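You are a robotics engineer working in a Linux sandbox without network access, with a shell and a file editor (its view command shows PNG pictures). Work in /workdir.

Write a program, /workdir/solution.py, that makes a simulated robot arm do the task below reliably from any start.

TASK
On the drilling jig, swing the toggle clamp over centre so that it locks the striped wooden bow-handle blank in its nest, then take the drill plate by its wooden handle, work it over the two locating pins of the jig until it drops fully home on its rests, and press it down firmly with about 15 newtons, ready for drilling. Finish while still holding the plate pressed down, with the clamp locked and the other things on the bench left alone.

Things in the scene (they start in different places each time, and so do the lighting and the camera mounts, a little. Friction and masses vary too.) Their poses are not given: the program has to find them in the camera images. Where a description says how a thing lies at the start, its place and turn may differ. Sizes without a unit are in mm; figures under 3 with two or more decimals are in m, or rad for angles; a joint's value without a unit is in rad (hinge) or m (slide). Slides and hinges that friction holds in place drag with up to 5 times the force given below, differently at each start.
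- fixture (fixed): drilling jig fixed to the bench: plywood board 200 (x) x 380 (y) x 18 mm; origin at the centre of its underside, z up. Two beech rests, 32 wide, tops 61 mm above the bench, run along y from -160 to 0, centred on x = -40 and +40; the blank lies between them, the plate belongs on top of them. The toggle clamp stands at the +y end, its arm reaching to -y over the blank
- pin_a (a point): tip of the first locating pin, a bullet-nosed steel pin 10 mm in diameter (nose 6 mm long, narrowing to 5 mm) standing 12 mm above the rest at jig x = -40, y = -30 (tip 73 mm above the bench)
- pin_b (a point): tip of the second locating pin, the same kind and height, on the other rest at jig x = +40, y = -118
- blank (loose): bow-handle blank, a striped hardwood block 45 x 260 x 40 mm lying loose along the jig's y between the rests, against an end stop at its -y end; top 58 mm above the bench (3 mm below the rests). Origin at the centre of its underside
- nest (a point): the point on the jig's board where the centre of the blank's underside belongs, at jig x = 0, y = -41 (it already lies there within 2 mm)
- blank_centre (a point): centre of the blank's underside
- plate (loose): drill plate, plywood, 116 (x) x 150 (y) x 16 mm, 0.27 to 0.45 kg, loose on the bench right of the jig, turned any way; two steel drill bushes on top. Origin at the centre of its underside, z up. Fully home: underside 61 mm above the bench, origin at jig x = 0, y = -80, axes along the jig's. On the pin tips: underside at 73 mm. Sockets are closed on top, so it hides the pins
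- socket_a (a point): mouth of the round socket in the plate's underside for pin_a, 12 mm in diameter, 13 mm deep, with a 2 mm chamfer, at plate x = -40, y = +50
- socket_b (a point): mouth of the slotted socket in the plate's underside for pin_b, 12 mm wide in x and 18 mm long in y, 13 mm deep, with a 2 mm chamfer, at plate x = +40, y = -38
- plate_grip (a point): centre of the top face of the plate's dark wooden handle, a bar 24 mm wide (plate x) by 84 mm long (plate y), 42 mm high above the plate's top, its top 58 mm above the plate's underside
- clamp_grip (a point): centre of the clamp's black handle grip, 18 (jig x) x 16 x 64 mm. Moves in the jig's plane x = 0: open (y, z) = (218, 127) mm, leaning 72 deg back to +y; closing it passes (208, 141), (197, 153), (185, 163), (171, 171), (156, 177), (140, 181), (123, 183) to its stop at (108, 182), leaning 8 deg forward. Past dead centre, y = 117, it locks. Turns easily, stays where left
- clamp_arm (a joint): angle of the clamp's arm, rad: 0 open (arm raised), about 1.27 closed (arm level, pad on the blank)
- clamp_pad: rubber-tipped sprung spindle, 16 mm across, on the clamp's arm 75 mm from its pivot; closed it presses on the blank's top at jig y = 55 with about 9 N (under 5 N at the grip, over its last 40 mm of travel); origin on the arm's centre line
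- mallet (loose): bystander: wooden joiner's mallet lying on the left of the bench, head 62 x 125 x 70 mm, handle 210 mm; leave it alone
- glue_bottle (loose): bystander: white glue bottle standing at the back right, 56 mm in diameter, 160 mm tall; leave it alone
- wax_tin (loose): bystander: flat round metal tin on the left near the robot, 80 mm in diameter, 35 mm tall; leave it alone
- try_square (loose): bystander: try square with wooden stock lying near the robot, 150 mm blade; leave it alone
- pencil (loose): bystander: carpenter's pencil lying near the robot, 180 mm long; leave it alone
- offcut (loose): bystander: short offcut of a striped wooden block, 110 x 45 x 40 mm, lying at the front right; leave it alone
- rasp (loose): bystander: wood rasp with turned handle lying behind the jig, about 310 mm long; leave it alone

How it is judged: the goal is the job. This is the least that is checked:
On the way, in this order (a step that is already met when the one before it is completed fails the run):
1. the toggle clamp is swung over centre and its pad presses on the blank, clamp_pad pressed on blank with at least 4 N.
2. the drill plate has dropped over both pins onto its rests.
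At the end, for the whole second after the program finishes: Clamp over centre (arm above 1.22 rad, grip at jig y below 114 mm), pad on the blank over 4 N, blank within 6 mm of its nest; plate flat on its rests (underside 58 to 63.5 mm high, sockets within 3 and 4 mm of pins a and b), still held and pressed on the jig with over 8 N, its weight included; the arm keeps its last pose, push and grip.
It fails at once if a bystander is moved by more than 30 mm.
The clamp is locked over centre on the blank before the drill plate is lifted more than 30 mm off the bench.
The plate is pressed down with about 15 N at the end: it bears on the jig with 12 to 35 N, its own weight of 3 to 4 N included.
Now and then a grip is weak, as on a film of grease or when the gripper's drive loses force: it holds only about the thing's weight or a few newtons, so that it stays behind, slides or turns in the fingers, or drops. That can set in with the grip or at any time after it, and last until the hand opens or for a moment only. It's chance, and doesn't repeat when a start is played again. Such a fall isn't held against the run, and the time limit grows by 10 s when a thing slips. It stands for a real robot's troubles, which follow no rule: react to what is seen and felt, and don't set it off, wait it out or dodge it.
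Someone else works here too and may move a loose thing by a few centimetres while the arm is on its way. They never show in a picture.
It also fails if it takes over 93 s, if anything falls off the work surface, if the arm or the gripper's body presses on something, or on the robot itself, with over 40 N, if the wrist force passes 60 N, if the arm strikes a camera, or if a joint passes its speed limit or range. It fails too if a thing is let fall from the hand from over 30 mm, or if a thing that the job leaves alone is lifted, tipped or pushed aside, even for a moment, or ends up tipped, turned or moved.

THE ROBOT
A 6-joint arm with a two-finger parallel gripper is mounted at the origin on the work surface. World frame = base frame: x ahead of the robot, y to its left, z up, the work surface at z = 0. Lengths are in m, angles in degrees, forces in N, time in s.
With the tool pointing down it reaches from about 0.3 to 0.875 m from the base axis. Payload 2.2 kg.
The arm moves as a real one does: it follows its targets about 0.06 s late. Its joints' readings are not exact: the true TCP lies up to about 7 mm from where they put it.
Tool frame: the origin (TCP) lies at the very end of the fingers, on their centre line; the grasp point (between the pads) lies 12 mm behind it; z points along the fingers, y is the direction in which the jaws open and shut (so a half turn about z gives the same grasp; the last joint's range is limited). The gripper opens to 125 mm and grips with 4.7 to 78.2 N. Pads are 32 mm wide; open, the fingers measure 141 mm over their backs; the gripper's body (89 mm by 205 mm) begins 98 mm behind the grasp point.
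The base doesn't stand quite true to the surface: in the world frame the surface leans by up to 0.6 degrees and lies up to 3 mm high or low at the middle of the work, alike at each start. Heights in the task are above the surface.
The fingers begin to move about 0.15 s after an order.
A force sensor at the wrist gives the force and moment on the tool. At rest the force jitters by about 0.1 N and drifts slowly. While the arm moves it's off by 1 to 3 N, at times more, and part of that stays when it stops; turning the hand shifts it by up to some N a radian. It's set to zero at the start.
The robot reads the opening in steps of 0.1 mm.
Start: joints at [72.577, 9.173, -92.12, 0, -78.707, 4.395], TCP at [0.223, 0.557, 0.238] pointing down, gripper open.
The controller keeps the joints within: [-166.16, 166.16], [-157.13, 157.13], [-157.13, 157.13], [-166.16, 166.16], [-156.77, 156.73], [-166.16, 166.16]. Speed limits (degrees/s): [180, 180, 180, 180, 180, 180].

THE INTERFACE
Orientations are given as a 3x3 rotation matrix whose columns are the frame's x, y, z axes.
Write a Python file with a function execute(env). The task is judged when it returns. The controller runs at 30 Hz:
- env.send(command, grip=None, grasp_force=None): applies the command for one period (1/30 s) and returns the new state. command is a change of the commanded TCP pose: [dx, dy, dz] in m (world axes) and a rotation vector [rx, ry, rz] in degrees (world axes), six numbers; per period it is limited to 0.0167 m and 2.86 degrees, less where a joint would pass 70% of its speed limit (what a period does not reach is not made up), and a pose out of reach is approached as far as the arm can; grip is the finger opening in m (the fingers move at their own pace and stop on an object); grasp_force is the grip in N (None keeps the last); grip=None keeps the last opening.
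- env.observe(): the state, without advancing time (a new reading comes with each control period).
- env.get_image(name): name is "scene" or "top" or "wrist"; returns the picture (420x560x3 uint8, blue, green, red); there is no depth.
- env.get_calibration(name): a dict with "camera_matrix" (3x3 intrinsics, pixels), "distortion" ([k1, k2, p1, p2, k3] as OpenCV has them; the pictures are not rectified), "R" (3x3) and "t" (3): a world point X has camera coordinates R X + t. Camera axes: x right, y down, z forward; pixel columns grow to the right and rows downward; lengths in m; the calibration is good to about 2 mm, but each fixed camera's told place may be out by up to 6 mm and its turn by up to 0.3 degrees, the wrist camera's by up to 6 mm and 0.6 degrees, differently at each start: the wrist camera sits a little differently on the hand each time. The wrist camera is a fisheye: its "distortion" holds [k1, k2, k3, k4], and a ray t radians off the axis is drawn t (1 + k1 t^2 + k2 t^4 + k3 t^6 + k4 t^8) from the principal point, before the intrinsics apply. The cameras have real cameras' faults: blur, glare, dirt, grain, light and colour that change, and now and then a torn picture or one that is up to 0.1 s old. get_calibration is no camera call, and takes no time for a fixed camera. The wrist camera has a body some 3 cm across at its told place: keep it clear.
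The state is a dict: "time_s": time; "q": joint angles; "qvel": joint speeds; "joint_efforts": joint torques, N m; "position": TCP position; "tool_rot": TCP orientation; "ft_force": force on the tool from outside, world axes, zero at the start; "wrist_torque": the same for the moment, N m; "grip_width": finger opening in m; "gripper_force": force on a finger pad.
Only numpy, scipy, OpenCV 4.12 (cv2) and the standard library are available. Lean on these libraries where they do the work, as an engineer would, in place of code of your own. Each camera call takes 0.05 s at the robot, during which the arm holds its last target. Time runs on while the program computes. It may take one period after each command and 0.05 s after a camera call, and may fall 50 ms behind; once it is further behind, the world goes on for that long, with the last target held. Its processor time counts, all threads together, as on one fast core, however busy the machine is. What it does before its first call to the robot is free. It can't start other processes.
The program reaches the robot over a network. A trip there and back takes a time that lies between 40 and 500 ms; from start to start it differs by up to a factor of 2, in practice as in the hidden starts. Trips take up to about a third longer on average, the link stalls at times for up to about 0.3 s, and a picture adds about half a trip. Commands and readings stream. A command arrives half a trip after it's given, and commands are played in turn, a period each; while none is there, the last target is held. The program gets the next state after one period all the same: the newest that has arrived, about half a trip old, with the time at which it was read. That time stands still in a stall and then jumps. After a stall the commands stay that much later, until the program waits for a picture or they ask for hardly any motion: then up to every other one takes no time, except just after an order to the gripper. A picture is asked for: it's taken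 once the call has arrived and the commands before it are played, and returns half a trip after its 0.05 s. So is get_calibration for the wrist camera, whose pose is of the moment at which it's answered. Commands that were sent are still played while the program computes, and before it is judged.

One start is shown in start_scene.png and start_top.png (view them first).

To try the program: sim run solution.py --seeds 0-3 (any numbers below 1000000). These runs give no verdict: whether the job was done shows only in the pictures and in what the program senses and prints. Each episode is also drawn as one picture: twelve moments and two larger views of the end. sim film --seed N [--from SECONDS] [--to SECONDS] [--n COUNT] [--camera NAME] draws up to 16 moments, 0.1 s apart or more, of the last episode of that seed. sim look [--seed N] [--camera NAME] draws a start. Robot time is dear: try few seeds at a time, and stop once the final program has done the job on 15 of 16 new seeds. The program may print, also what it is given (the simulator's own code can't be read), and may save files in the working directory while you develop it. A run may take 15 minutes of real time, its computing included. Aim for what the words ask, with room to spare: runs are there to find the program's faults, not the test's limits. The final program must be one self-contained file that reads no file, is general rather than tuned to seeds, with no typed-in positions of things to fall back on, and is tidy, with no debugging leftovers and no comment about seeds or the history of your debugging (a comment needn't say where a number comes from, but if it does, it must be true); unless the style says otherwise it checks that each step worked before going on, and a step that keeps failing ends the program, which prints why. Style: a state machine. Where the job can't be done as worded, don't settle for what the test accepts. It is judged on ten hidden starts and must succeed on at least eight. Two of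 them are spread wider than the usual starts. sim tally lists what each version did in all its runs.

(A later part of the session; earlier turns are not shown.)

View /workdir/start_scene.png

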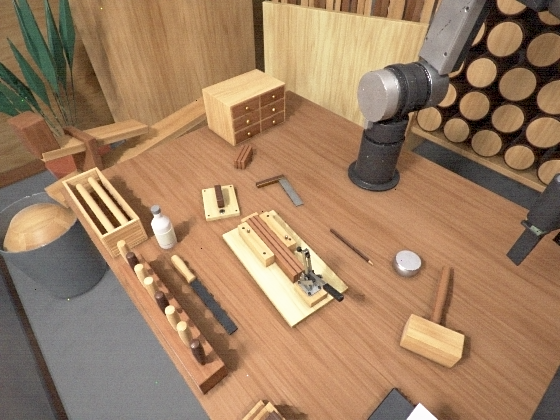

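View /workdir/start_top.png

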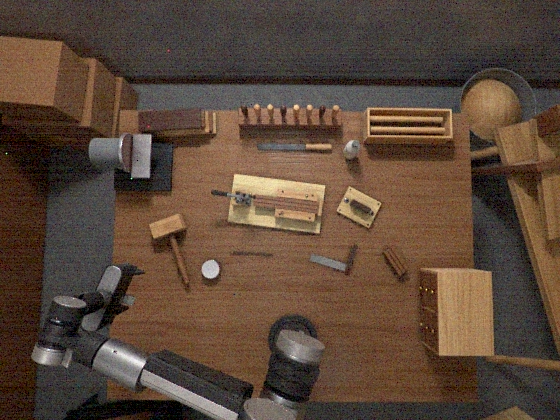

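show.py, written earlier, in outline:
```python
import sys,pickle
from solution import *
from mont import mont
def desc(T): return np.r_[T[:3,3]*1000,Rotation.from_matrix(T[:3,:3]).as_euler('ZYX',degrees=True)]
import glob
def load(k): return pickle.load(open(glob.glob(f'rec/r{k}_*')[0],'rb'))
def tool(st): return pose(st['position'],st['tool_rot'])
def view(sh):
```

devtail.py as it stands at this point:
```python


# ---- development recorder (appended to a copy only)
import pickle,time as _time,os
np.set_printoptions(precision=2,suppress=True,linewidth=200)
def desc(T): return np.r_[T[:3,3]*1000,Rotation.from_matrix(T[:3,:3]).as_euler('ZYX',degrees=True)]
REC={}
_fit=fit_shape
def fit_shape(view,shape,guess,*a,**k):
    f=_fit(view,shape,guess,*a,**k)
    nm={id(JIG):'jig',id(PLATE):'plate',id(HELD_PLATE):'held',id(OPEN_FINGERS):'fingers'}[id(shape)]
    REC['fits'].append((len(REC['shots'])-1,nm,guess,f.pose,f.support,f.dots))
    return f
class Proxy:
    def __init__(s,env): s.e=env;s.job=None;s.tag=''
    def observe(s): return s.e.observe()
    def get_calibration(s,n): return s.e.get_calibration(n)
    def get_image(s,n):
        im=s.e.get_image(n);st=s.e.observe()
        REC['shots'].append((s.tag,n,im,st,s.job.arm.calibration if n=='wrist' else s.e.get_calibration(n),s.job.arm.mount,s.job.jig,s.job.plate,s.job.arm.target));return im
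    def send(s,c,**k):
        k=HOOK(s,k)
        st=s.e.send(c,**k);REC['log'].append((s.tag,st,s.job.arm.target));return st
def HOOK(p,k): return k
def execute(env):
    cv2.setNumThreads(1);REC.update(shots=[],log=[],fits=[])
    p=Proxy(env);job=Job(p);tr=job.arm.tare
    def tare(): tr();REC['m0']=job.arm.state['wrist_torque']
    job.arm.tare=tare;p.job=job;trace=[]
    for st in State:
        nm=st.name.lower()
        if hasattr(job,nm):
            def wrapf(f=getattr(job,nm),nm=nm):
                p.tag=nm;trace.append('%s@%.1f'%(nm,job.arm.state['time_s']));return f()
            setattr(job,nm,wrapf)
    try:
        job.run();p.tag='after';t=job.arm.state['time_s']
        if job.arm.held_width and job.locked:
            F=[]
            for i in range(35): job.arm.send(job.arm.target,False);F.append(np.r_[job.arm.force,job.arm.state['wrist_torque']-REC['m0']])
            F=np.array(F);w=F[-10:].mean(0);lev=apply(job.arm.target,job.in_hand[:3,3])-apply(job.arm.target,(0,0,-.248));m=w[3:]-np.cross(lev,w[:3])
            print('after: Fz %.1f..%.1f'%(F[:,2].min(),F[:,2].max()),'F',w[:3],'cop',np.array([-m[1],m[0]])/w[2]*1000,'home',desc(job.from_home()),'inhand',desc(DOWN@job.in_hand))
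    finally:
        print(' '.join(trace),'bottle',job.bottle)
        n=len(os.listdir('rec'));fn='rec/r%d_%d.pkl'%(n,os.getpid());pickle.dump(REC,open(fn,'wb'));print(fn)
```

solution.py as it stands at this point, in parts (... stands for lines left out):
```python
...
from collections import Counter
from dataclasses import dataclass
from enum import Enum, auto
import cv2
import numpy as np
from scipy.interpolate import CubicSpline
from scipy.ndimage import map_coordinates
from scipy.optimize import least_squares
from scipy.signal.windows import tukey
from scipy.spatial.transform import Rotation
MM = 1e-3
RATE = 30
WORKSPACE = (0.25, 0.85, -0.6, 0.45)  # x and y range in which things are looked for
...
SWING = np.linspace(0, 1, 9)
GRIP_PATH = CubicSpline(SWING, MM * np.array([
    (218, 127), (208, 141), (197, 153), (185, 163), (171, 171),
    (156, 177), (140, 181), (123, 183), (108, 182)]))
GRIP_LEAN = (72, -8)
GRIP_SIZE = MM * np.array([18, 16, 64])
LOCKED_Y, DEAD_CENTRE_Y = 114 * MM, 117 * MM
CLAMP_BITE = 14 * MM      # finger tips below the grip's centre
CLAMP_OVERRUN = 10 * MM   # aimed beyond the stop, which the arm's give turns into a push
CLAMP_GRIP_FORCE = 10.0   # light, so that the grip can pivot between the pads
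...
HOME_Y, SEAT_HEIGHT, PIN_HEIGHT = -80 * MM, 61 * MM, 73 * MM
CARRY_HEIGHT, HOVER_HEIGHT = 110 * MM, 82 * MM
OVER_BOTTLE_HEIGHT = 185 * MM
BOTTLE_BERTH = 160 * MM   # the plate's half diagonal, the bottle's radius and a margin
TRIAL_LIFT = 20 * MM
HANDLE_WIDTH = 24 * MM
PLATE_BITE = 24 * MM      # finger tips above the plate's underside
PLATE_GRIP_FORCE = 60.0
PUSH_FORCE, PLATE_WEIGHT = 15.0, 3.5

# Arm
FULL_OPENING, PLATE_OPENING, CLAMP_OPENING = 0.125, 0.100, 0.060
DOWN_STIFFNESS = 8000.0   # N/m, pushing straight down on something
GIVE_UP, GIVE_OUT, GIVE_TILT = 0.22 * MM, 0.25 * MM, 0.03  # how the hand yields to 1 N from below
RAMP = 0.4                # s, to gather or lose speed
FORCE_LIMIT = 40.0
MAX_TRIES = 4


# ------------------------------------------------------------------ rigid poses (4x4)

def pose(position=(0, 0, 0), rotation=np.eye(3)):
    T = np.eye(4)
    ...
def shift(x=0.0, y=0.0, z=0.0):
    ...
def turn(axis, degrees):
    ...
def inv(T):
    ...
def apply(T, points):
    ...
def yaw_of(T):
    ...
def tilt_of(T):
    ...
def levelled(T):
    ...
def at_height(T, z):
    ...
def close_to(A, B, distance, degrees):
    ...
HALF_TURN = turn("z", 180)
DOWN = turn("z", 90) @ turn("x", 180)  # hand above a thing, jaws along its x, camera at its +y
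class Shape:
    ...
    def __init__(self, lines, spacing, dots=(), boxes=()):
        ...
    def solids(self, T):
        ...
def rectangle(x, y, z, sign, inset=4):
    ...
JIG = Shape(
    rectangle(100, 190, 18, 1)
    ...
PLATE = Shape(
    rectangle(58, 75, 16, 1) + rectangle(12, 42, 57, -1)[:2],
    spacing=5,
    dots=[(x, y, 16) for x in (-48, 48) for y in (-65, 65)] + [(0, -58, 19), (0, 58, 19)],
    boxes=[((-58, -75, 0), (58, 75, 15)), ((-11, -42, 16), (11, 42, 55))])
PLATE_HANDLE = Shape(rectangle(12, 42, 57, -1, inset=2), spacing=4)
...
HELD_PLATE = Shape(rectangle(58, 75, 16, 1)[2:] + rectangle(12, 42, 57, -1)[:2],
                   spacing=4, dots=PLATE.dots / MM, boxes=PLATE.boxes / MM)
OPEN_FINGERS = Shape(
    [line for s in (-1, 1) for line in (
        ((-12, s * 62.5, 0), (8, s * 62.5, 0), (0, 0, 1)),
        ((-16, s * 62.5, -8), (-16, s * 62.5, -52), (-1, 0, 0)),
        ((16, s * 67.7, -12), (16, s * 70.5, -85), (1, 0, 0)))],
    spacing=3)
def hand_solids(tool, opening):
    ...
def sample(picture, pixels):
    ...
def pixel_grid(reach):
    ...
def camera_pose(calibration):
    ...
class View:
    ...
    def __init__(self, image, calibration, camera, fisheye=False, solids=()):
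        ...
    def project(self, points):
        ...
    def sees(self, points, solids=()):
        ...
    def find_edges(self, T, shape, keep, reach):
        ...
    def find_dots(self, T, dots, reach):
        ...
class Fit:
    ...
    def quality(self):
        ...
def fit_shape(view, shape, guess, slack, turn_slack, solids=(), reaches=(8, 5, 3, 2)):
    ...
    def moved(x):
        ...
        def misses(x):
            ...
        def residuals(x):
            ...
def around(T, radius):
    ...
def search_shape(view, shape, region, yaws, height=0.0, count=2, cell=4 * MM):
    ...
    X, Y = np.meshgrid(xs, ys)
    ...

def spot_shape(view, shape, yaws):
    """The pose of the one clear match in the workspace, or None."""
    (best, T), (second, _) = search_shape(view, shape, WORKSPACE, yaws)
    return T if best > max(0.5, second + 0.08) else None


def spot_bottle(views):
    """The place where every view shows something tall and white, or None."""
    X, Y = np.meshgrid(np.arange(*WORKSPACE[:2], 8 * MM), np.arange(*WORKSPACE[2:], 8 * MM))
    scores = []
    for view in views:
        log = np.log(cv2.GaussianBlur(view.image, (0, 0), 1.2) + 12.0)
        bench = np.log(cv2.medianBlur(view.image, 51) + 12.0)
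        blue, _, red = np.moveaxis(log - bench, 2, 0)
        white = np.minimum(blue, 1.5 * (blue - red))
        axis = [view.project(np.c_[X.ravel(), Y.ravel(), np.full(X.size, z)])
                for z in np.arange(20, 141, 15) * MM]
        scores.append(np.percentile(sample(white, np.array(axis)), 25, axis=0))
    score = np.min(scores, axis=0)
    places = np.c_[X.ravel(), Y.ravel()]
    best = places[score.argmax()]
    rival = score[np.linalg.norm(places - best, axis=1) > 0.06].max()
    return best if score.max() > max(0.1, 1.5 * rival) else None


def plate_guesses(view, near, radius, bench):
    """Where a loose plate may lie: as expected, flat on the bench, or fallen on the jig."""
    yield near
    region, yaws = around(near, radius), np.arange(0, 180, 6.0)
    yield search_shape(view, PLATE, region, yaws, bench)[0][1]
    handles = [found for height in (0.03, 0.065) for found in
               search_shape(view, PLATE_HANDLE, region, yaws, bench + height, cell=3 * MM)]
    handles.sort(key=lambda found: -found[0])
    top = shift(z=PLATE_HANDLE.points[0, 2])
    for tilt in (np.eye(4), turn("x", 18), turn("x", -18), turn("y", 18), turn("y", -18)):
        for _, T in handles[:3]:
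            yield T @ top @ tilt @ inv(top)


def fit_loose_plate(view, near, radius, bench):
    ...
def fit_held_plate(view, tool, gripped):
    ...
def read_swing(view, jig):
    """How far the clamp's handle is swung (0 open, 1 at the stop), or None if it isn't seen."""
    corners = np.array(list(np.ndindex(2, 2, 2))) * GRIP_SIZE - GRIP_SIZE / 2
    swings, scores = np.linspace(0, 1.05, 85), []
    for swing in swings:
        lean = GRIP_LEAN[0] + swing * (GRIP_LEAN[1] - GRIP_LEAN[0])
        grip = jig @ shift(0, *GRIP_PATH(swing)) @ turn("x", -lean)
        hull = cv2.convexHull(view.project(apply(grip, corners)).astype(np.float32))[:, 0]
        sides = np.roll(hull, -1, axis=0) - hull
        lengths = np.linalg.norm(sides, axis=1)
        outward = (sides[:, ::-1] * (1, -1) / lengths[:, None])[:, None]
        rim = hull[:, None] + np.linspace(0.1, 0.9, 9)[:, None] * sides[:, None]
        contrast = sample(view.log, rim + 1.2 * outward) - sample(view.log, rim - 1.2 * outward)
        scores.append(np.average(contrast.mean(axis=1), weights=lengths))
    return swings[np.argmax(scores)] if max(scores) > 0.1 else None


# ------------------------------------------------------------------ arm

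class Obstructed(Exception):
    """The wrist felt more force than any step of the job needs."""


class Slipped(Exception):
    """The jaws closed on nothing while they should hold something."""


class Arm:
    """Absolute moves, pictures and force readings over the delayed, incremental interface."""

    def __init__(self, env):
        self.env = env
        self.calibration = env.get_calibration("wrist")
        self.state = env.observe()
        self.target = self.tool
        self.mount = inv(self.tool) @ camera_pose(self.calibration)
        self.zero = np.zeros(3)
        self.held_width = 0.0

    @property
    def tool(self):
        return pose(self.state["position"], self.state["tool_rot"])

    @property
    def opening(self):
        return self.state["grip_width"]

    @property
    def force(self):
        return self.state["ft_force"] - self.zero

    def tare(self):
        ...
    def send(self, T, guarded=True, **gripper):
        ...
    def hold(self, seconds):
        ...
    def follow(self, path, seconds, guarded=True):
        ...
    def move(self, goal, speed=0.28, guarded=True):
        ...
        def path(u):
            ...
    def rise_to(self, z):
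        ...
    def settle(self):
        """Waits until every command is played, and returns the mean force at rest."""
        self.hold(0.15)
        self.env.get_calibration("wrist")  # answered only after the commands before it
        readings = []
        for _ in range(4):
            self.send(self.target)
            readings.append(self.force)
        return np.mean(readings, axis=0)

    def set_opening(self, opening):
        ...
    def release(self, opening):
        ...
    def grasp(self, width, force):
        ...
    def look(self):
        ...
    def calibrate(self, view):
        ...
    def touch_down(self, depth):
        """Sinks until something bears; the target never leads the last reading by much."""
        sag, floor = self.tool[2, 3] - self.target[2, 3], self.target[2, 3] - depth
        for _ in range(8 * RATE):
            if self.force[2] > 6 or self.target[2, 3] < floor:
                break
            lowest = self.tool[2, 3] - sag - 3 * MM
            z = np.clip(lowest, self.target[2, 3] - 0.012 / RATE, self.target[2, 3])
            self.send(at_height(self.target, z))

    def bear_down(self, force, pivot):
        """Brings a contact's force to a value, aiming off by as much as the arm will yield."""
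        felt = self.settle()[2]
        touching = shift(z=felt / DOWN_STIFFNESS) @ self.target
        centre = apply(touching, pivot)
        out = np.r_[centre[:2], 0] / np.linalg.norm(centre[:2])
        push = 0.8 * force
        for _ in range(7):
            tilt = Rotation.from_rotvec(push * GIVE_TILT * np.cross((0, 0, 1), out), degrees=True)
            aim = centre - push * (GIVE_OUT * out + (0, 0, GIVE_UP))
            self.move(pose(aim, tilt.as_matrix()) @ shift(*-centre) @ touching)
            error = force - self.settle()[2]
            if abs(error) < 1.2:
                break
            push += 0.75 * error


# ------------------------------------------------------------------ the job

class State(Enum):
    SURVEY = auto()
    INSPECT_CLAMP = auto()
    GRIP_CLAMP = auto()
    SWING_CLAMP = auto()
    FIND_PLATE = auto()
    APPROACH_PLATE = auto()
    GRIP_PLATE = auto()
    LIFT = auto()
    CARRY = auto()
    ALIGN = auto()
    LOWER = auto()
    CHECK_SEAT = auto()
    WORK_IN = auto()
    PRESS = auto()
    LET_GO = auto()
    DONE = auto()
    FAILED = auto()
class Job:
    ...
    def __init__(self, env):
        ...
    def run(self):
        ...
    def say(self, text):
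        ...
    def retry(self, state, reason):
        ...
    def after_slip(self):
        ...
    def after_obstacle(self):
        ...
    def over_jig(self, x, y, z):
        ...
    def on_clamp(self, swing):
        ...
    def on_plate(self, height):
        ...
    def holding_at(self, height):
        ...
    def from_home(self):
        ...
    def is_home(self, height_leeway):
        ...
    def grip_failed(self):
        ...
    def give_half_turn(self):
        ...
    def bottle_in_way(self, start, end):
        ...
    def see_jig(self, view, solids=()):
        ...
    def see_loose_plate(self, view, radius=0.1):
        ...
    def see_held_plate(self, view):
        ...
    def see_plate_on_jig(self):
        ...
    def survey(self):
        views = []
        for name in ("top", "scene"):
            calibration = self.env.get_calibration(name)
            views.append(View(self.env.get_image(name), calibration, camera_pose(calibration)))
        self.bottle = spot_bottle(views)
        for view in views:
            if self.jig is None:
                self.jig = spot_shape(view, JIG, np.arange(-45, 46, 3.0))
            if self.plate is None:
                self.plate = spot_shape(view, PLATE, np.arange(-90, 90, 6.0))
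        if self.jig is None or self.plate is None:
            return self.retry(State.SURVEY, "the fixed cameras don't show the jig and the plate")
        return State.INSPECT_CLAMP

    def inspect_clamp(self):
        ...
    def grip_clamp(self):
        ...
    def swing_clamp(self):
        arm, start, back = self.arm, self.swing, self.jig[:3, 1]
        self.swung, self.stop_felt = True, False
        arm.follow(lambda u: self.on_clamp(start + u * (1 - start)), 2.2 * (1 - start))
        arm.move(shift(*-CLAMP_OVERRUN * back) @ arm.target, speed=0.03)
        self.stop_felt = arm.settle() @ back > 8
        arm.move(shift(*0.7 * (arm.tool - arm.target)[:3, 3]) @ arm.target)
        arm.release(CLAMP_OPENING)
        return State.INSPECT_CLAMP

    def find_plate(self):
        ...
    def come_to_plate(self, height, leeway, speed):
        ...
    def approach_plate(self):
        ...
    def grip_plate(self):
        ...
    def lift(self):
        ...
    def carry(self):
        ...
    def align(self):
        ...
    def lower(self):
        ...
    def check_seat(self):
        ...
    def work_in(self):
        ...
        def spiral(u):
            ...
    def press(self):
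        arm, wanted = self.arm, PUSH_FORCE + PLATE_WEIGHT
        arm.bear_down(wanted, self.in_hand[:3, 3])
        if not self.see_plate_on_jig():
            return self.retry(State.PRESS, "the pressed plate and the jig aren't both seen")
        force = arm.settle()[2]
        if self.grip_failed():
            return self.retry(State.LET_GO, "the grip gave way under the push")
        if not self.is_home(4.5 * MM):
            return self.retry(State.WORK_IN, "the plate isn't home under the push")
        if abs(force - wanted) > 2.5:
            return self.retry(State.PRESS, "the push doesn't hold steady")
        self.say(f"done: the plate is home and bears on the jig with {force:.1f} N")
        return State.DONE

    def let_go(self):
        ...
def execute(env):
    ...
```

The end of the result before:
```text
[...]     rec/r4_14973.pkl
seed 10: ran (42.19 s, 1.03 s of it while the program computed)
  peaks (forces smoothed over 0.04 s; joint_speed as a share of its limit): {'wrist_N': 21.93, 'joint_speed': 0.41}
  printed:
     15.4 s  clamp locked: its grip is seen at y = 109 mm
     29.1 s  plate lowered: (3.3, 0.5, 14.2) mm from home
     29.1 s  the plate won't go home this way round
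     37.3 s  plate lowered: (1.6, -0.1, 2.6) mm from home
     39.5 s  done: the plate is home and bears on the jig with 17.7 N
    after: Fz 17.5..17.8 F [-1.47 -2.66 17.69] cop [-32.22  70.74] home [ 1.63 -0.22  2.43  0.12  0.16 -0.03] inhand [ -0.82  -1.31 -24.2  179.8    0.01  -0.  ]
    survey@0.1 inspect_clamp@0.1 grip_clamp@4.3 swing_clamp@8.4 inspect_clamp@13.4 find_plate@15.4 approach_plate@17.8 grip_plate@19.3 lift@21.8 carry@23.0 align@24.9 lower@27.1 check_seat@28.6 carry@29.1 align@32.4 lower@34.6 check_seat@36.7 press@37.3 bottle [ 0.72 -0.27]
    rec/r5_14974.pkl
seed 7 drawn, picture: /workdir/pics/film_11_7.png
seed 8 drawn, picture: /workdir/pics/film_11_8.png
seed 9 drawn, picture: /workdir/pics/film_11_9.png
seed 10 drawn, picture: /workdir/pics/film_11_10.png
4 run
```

```bash
cd /workdir; python3 show.py 6 log 35 42 9; cat > t11.py <<'E'
from show import *
import solution
out=[]
for k in sys.argv[1:]:
    R=load(k);views=[View(s[2],s[4],camera_pose(s[4])) for s in R['shots'][:2]]
    X, Y = np.meshgrid(np.arange(*WORKSPACE[:2], 8 * MM), np.arange(*WORKSPACE[2:], 8 * MM))
    scores=[]
    for view in views:
        log = np.log(cv2.GaussianBlur(view.image, (0, 0), 1.2) + 12.0)
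        bench = np.log(cv2.medianBlur(view.image, 51) + 12.0)
        blue, _, red = np.moveaxis(log - bench, 2, 0)
        white = np.minimum(blue, 1.5 * (blue - red))
        axis = [view.project(np.c_[X.ravel(), Y.ravel(), np.full(X.size, z)]) for z in np.arange(20, 141, 15) * MM]
        scores.append(np.percentile(sample(white, np.array(axis)), 25, axis=0))
        out+=[view.image,cv2.cvtColor((white*400+60).clip(0,255).astype(np.uint8),cv2.COLOR_GRAY2BGR)]
    score = np.min(scores, axis=0)
    places = np.c_[X.ravel(), Y.ravel()]
    best = places[score.argmax()];m=np.linalg.norm(places - best, axis=1) > 0.06
    print(k,best,score.max(),[s[score.argmax()] for s in scores],score[m].max(),places[m][score[m].argmax()])
mont(out[:12],'pics/a.png',4,s=.8)
E
python3 t11.py 6 4 5 7
```

View /workdir/pics/a.png

```text
press 35.27 [518.9    9.33  76.83] [ 1.17 -0.14  3.25] [-3.16  3.52 17.1 ] [ 0.08  2.15 -0.12] 23.8 59.9
press 35.87 [518.81   9.33  76.82] [ 1.26 -0.14  3.27] [-3.14  3.58 17.01] [ 0.08  2.13 -0.14] 23.8 59.9
press 36.19 [515.4    9.27  76.23] [ 4.67 -0.07  3.86] [-3.11  3.53 17.  ] [ 0.09  2.14 -0.14] 23.8 59.9
press 36.83 [515.53   9.27  76.35] [ 4.52 -0.08  3.75] [-0.79  3.89 16.78] [ 0.18  1.49 -0.15] 23.8 59.9
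press 37.42 [515.85   9.27  76.65] [ 4.2  -0.09  3.45] [-0.77  3.79 16.93] [ 0.16  1.5  -0.14] 23.8 59.9
press 37.76 [516.18   9.28  76.96] [ 3.87 -0.09  3.15] [-0.8   3.76 16.9 ] [ 0.17  1.49 -0.17] 23.8 59.9
press 38.43 [516.31   9.28  77.08] [ 3.74 -0.1   3.03] [-0.76  3.83 16.9 ] [ 0.16  1.5  -0.16] 23.8 59.9
press 38.77 [516.75   9.29  77.49] [ 3.3  -0.1   2.61] [-0.79  3.86 17.01] [ 0.16  1.49 -0.14] 23.8 59.9
press 39.34 [516.77   9.29  77.5 ] [ 3.29 -0.1   2.6 ] [-0.74  3.69 16.95] [ 0.16  1.49 -0.17] 23.8 59.9
press 39.63 [517.22   9.3   77.93] [ 2.83 -0.11  2.18] [-0.82  3.73 16.95] [ 0.16  1.51 -0.17] 23.8 59.9
press 40.38 [517.22   9.3   77.93] [ 2.81 -0.11  2.21] [-0.81  3.62 15.27] [ 0.12  1.39 -0.16] 23.8 59.9
press 41.16 [517.22   9.3   77.93] [ 2.81 -0.12  2.21] [-0.64  3.45 15.2 ] [ 0.12  1.39 -0.16] 23.8 59.9
after 41.83 [517.22   9.3   77.93] [ 2.81 -0.12  2.21] [-0.74  3.62 15.17] [ 0.14  1.39 -0.14] 23.8 59.9
6 [0.49 0.25] 0.24758471456226833 [np.float64(0.2880638684632531), np.float64(0.24758471456226833)] 0.1956337243147373 [0.51 0.43]
4 [ 0.7  -0.25] 0.6098707006847833 [np.float64(0.611454672858454), np.float64(0.6098707006847833)] 0.37423421891588604 [0.67 0.12]
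5 [ 0.72 -0.27] 0.5228287374041994 [np.float64(0.6835384130800986), np.float64(0.5228287374041994)] 0.158272536456945 [0.64 0.18]
7 [ 0.76 -0.23] 0.6701562081209365 [np.float64(0.6935395340119701), np.float64(0.6701562081209365)] 0.1855761135428721 [0.3  0.31]
```

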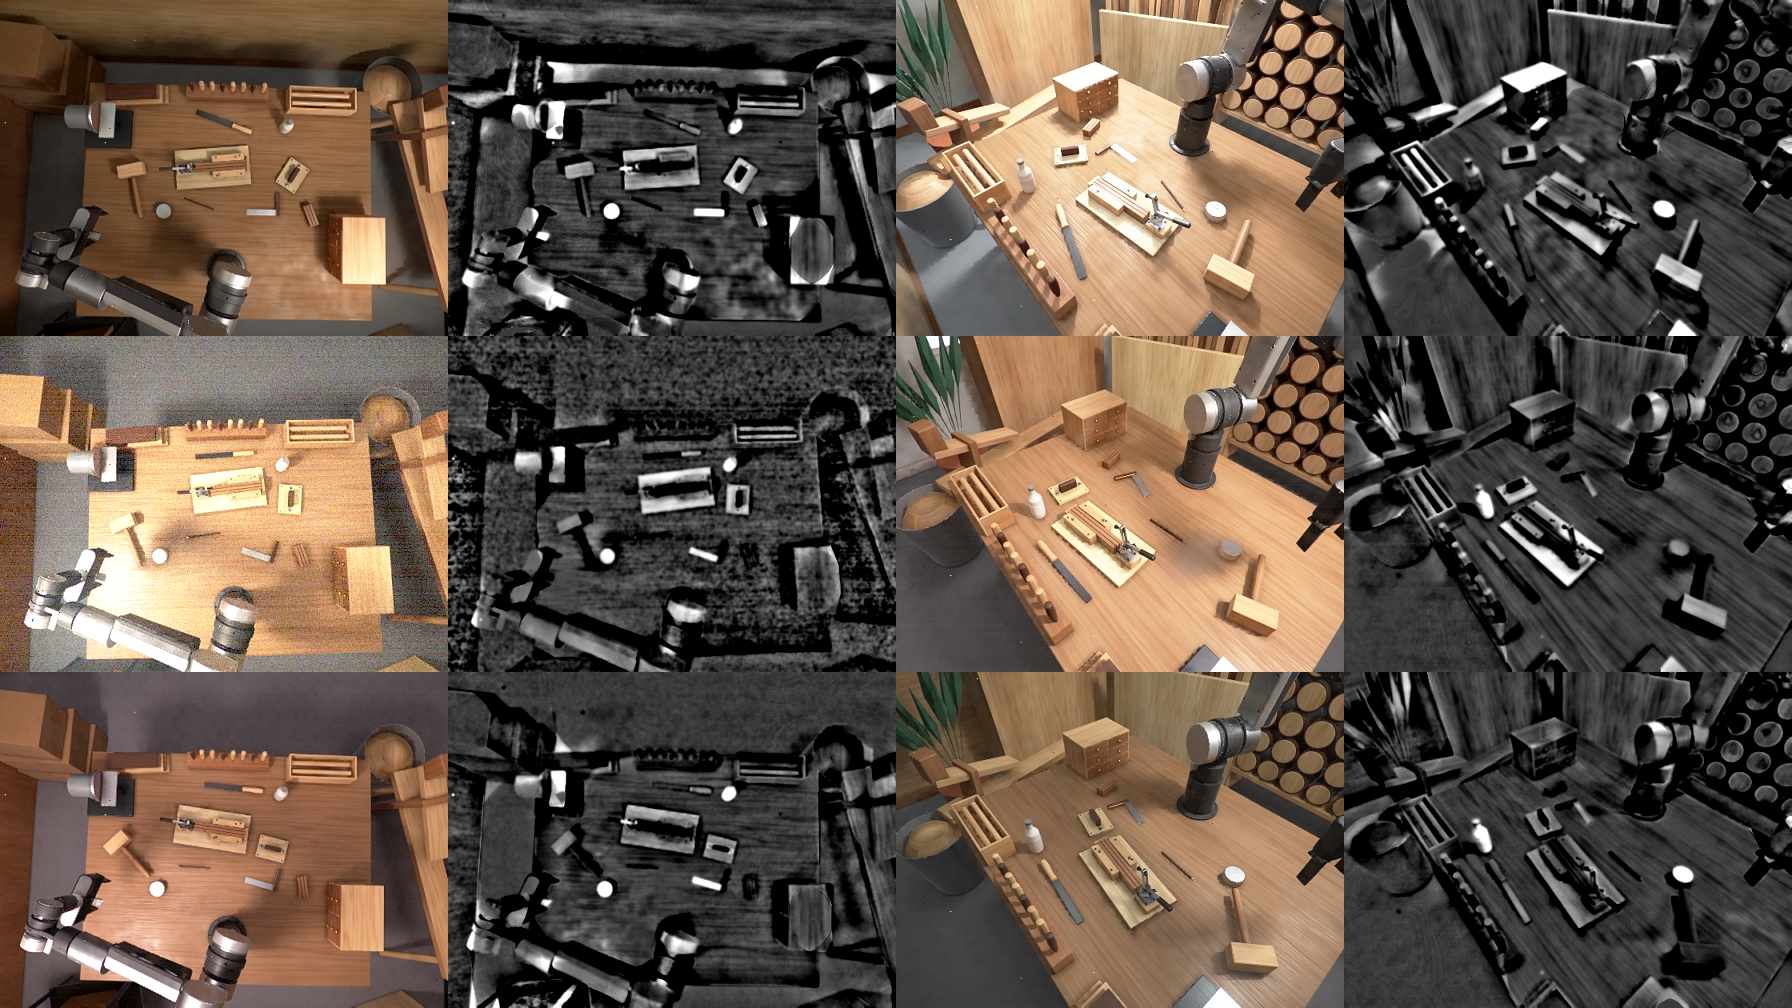

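```bash
cd /workdir; cat > ed.py <<'E'
s=open('solution.py').read()
def rep(a,b):
    global s
    assert s.count(a)>=1,a
    s=s.replace(a,b)
def between(a,b,new):
    global s
    i=s.index(a);j=s.index(b,i);s=s[:i]+new+s[j:]
def save(): open('solution.py','w').write(s)
E
python3 - <<'E'
from ed import *
between("def spot_bottle","def plate_guesses",'''def spot_bottle(views, jig):
    """The place right of the jig where every view shows something tall and white, or None."""
    X, Y = np.meshgrid(np.arange(*WORKSPACE[:2], 8 * MM), np.arange(*WORKSPACE[2:], 8 * MM))
    places = np.c_[X.ravel(), Y.ravel(), np.zeros(X.size)]
    x, y, _ = apply(inv(jig), places).T
    places = places[(y < -0.2) | ((y < 0) & (np.abs(x) > 0.11))]
    scores = []
    for view in views:
        log = np.log(cv2.GaussianBlur(view.image, (0, 0), 1.2) + 12.0)
        bench = np.log(cv2.medianBlur(view.image, 51) + 12.0)
        blue, _, red = np.moveaxis(log - bench, 2, 0)
        white = np.minimum(blue + 0.3, 1.5 * (blue - red))
        axis = [view.project(places + (0, 0, z)) for z in np.arange(20, 141, 15) * MM]
        scores.append(np.percentile(sample(white, np.array(axis)), 25, axis=0))
    score = np.min(scores, axis=0)
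    best = places[score.argmax()]
    rival = score[np.linalg.norm(places - best, axis=1) > 0.06].max()
    return best[:2] if score.max() > max(0.2, 1.5 * rival) else None


''')
rep("        self.bottle = spot_bottle(views)\n","")
rep('''show the jig and the plate")
''','''show the jig and the plate")
        self.bottle = spot_bottle(views, self.jig)
''')
rep("self.zero = np.zeros(3)","self.zero = np.zeros(6)")
rep('''    def force(self):
        return self.state["ft_force"] - self.zero''','''    def wrench(self):
        return np.r_[self.state["ft_force"], self.state["wrist_torque"]] - self.zero''')
rep("mean force at rest","mean wrench at rest");rep("append(self.force)","append(self.wrench)");rep("self.force[2]","self.wrench[2]")
rep("arm.settle() @ back","arm.settle()[:3] @ back")
rep("RAMP = 0.4 ","TILT_STIFFNESS = 2.0      # N m per degree\nSENSOR_SETBACK = 0.248    # from the TCP back to the point about which moments are read\nRAMP = 0.4 ")
between("    def bear_down","\n\n# ------------------------------------------------------------------ the job",'''    def bear_down(self, force, pivot):
        """Pushes with a force through a point in the tool's frame, tilting to lie flat.

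        The hand aims off by as much as the arm will yield under that force.
        """
        touching = shift(z=self.settle()[2] / DOWN_STIFFNESS) @ self.target
        centre = apply(touching, pivot)
        lever = centre - apply(touching, (0, 0, -SENSOR_SETBACK))
        out = np.r_[centre[:2], 0] / np.linalg.norm(centre[:2])
        push, levelling = 0.75 * force, np.zeros(3)
        for _ in range(7):
            tilt = levelling + push * GIVE_TILT * np.cross((0, 0, 1), out)
            aim = pose(centre - push * (GIVE_OUT * out + (0, 0, GIVE_UP)),
                       Rotation.from_rotvec(tilt, degrees=True).as_matrix())
            self.move(aim @ shift(*-centre) @ touching)
            wrench = self.settle()
            error, moment = force - wrench[2], (wrench[3:] - np.cross(lever, wrench[:3])) * (1, 1, 0)
            flat = np.linalg.norm(moment) < FLAT_RADIUS * force
            if abs(error) < 1.8 and flat:
                break
            push += error * (0.75 if error > 0 else 1.1)  # the joints stick when easing off
            if not flat:
                levelling += moment / TILT_STIFFNESS
''')
rep("PUSH_FORCE, PLATE_WEIGHT = 15.0, 3.5\n","PUSH_FORCE, PLATE_WEIGHT = 15.0, 3.5\nFLAT_RADIUS = 40 * MM     # a centre of pressure this near the middle lies well inside the rests\n")
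rep("abs(force - wanted) > 2.5","abs(force - wanted) > 3")
save()
d=open('devtail.py').read()
d=d.replace("F.append(np.r_[job.arm.force,job.arm.state['wrist_torque']-REC['m0']])","F.append(job.arm.wrench)").replace("tr=job.arm.tare\n    def tare(): tr();REC['m0']=job.arm.state['wrist_torque']\n    job.arm.tare=tare;","")
open('devtail.py','w').write(d)
E
cat > t11.py <<'E'
from show import *
for k in sys.argv[1:]:
    R=load(k);views=[View(s[2],s[4],camera_pose(s[4])) for s in R['shots'][:2]]
    print(k,spot_bottle(views,R['shots'][3][6]))
E
python3 t11.py 4 5 6 7
cat > hook_drop.py <<'E'
D={'n':None}
def HOOK(p,k):
    j=p.job
    if D['n'] is None and p.tag=='carry':
        want=[0.19,0.14,0.10,0.03][int(abs(j.arm.calibration['t'][0])*1e6)%4] if DIST is None else DIST
        if np.linalg.norm((j.arm.target-j.holding_at(.11))[:2,3])<want: D['n']=0;print('TEST DROP at',want,j.arm.state['time_s']);return dict(grip=.034)
    elif D['n'] is not None and D['n']<9:
        D['n']+=1
        if D['n']==9: return dict(grip=0.)
    return k
E
for p in "11 0.17" "12 0.12" "13 0.08" "14 0.02"; do set -- $p; (cat solution.py devtail.py hook_drop.py; echo "DIST=$2") > dev_$1.py; sim run dev_$1.py --seeds $1; done
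```

```text
4 [ 0.7  -0.26]
5 [ 0.73 -0.26]
6 None
7 [ 0.76 -0.23]
seed 11: ran (58.3 s, 1.85 s of it while the program computed)
  peaks (forces smoothed over 0.04 s; joint_speed as a share of its limit): {'wrist_N': 20.38, 'joint_speed': 0.42}
  printed:
     16.1 s  clamp locked: its grip is seen at y = 111 mm
     25.0 s  the grip gave way as the plate was lifted
    TEST DROP at 0.17 31.925
     32.8 s  the plate slipped out of the hand
     34.5 s  the wrist camera doesn't show the plate
     50.5 s  plate lowered: (2.2, 0.1, 1.5) mm from home
     55.6 s  done: the plate is home and bears on the jig with 18.5 N
    after: Fz 18.3..18.5 F [-1.56  0.56 18.47] cop [ -3.77 -22.37] home [ 2.15  0.16  1.45  0.03  0.05 -0.09] inhand [ -0.23   0.21 -24.89 179.85   0.    -0.  ]
    survey@0.1 inspect_clamp@0.1 grip_clamp@4.6 swing_clamp@9.0 inspect_clamp@14.0 find_plate@16.1 approach_plate@19.1 grip_plate@20.8 lift@23.5 let_go@25.0 grip_plate@26.9 lift@29.3 carry@30.6 align@32.7 find_plate@32.8 find_plate@34.5 approach_plate@36.3 grip_plate@38.6 lift@41.2 carry@42.6 align@44.4 lower@46.9 check_seat@49.8 press@50.5 bottle [ 0.71 -0.29]
    rec/r8_20388.pkl
seed 11 drawn, picture: /workdir/pics/film_12_11.png
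1 run
seed 12: ran (43.83 s, 1.3 s of it while the program computed)
  peaks (forces smoothed over 0.04 s; joint_speed as a share of its limit): {'wrist_N': 20.91, 'joint_speed': 0.24}
  printed:
     15.3 s  clamp locked: its grip is seen at y = 109 mm
    TEST DROP at 0.12 24.875
     25.7 s  the plate slipped out of the hand
     38.8 s  plate lowered: (1.5, -1.0, 1.8) mm from home
     41.1 s  done: the plate is home and bears on the jig with 18.7 N
    after: Fz 18.6..18.8 F [-6.48 -4.63 18.67] cop [26.59  7.32] home [ 1.43 -0.71  1.77  0.22 -0.09 -0.25] inhand [ -0.3    0.26 -23.12   0.05  -0.     0.  ]
    survey@0.1 inspect_clamp@0.1 grip_clamp@4.3 swing_clamp@8.3 inspect_clamp@13.3 find_plate@15.3 approach_plate@17.9 grip_plate@19.4 lift@21.9 carry@23.1 align@25.5 find_plate@25.7 approach_plate@26.8 grip_plate@28.4 lift@30.9 carry@32.1 align@33.0 lower@35.2 check_seat@38.1 press@38.8 bottle None
    rec/r9_22069.pkl
seed 12 drawn, picture: /workdir/pics/film_13_12.png
1 run
seed 13: ran (51.28 s, 1.41 s of it while the program computed)
  peaks (forces smoothed over 0.04 s; joint_speed as a share of its limit): {'wrist_N': 19.8, 'joint_speed': 0.53}; upsets: ['plate was moved 32 mm at 16.6 s']
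  printed:
     15.3 s  clamp locked: its grip is seen at y = 109 mm
    TEST DROP at 0.08 24.5167
     25.4 s  the plate slipped out of the hand
     37.4 s  plate lowered: (2.7, 0.3, 13.4) mm from home
     37.4 s  the plate won't go home this way round
     45.7 s  plate lowered: (1.1, -1.4, 2.9) mm from home
     48.6 s  done: the plate is home and bears on the jig with 18.9 N
    after: Fz 18.7..18.9 F [-3.84 -3.47 18.82] cop [ 2.54 -8.12] home [ 1.16 -1.    2.71  0.3  -0.12  0.06] inhand [ -0.39  -0.27 -22.16   0.16   0.     0.  ]
    survey@0.1 inspect_clamp@0.1 grip_clamp@4.3 swing_clamp@8.4 inspect_clamp@13.2 find_plate@15.3 approach_plate@17.6 grip_plate@19.2 lift@21.5 carry@22.8 align@25.1 find_plate@25.4 approach_plate@27.1 grip_plate@28.8 lift@31.2 carry@32.4 align@33.2 lower@35.4 check_seat@36.9 carry@37.4 align@40.6 lower@42.8 check_seat@45.1 press@45.7 bottle [ 0.75 -0.23]
    rec/r10_23539.pkl
seed 13 drawn, picture: /workdir/pics/film_14_13.png
1 run
seed 14: ran (43.45 s, 1.07 s of it while the program computed)
  peaks (forces smoothed over 0.04 s; joint_speed as a share of its limit): {'wrist_N': 19.78, 'joint_speed': 0.32}
  printed:
     16.4 s  clamp locked: its grip is seen at y = 109 mm
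    TEST DROP at 0.02 27.7417
     29.2 s  the plate slipped out of the hand
     40.7 s  done: the plate is home and bears on the jig with 16.9 N
    after: Fz 16.7..16.9 F [-0.22  0.81 16.84] cop [1.22 1.95] home [ 0.09 -0.38  3.15  0.64  0.16 -0.11] inhand [  0.11   0.12 -23.49 179.88  -0.01  -0.  ]
    survey@0.1 inspect_clamp@0.1 grip_clamp@4.8 swing_clamp@9.0 inspect_clamp@14.0 find_plate@16.4 approach_plate@19.6 grip_plate@21.2 lift@23.9 carry@25.1 align@28.0 find_plate@29.2 approach_plate@30.9 grip_plate@32.4 press@35.5 bottle [ 0.76 -0.27]
    rec/r11_25167.pkl
seed 14 drawn, picture: /workdir/pics/film_15_14.png
1 run
```

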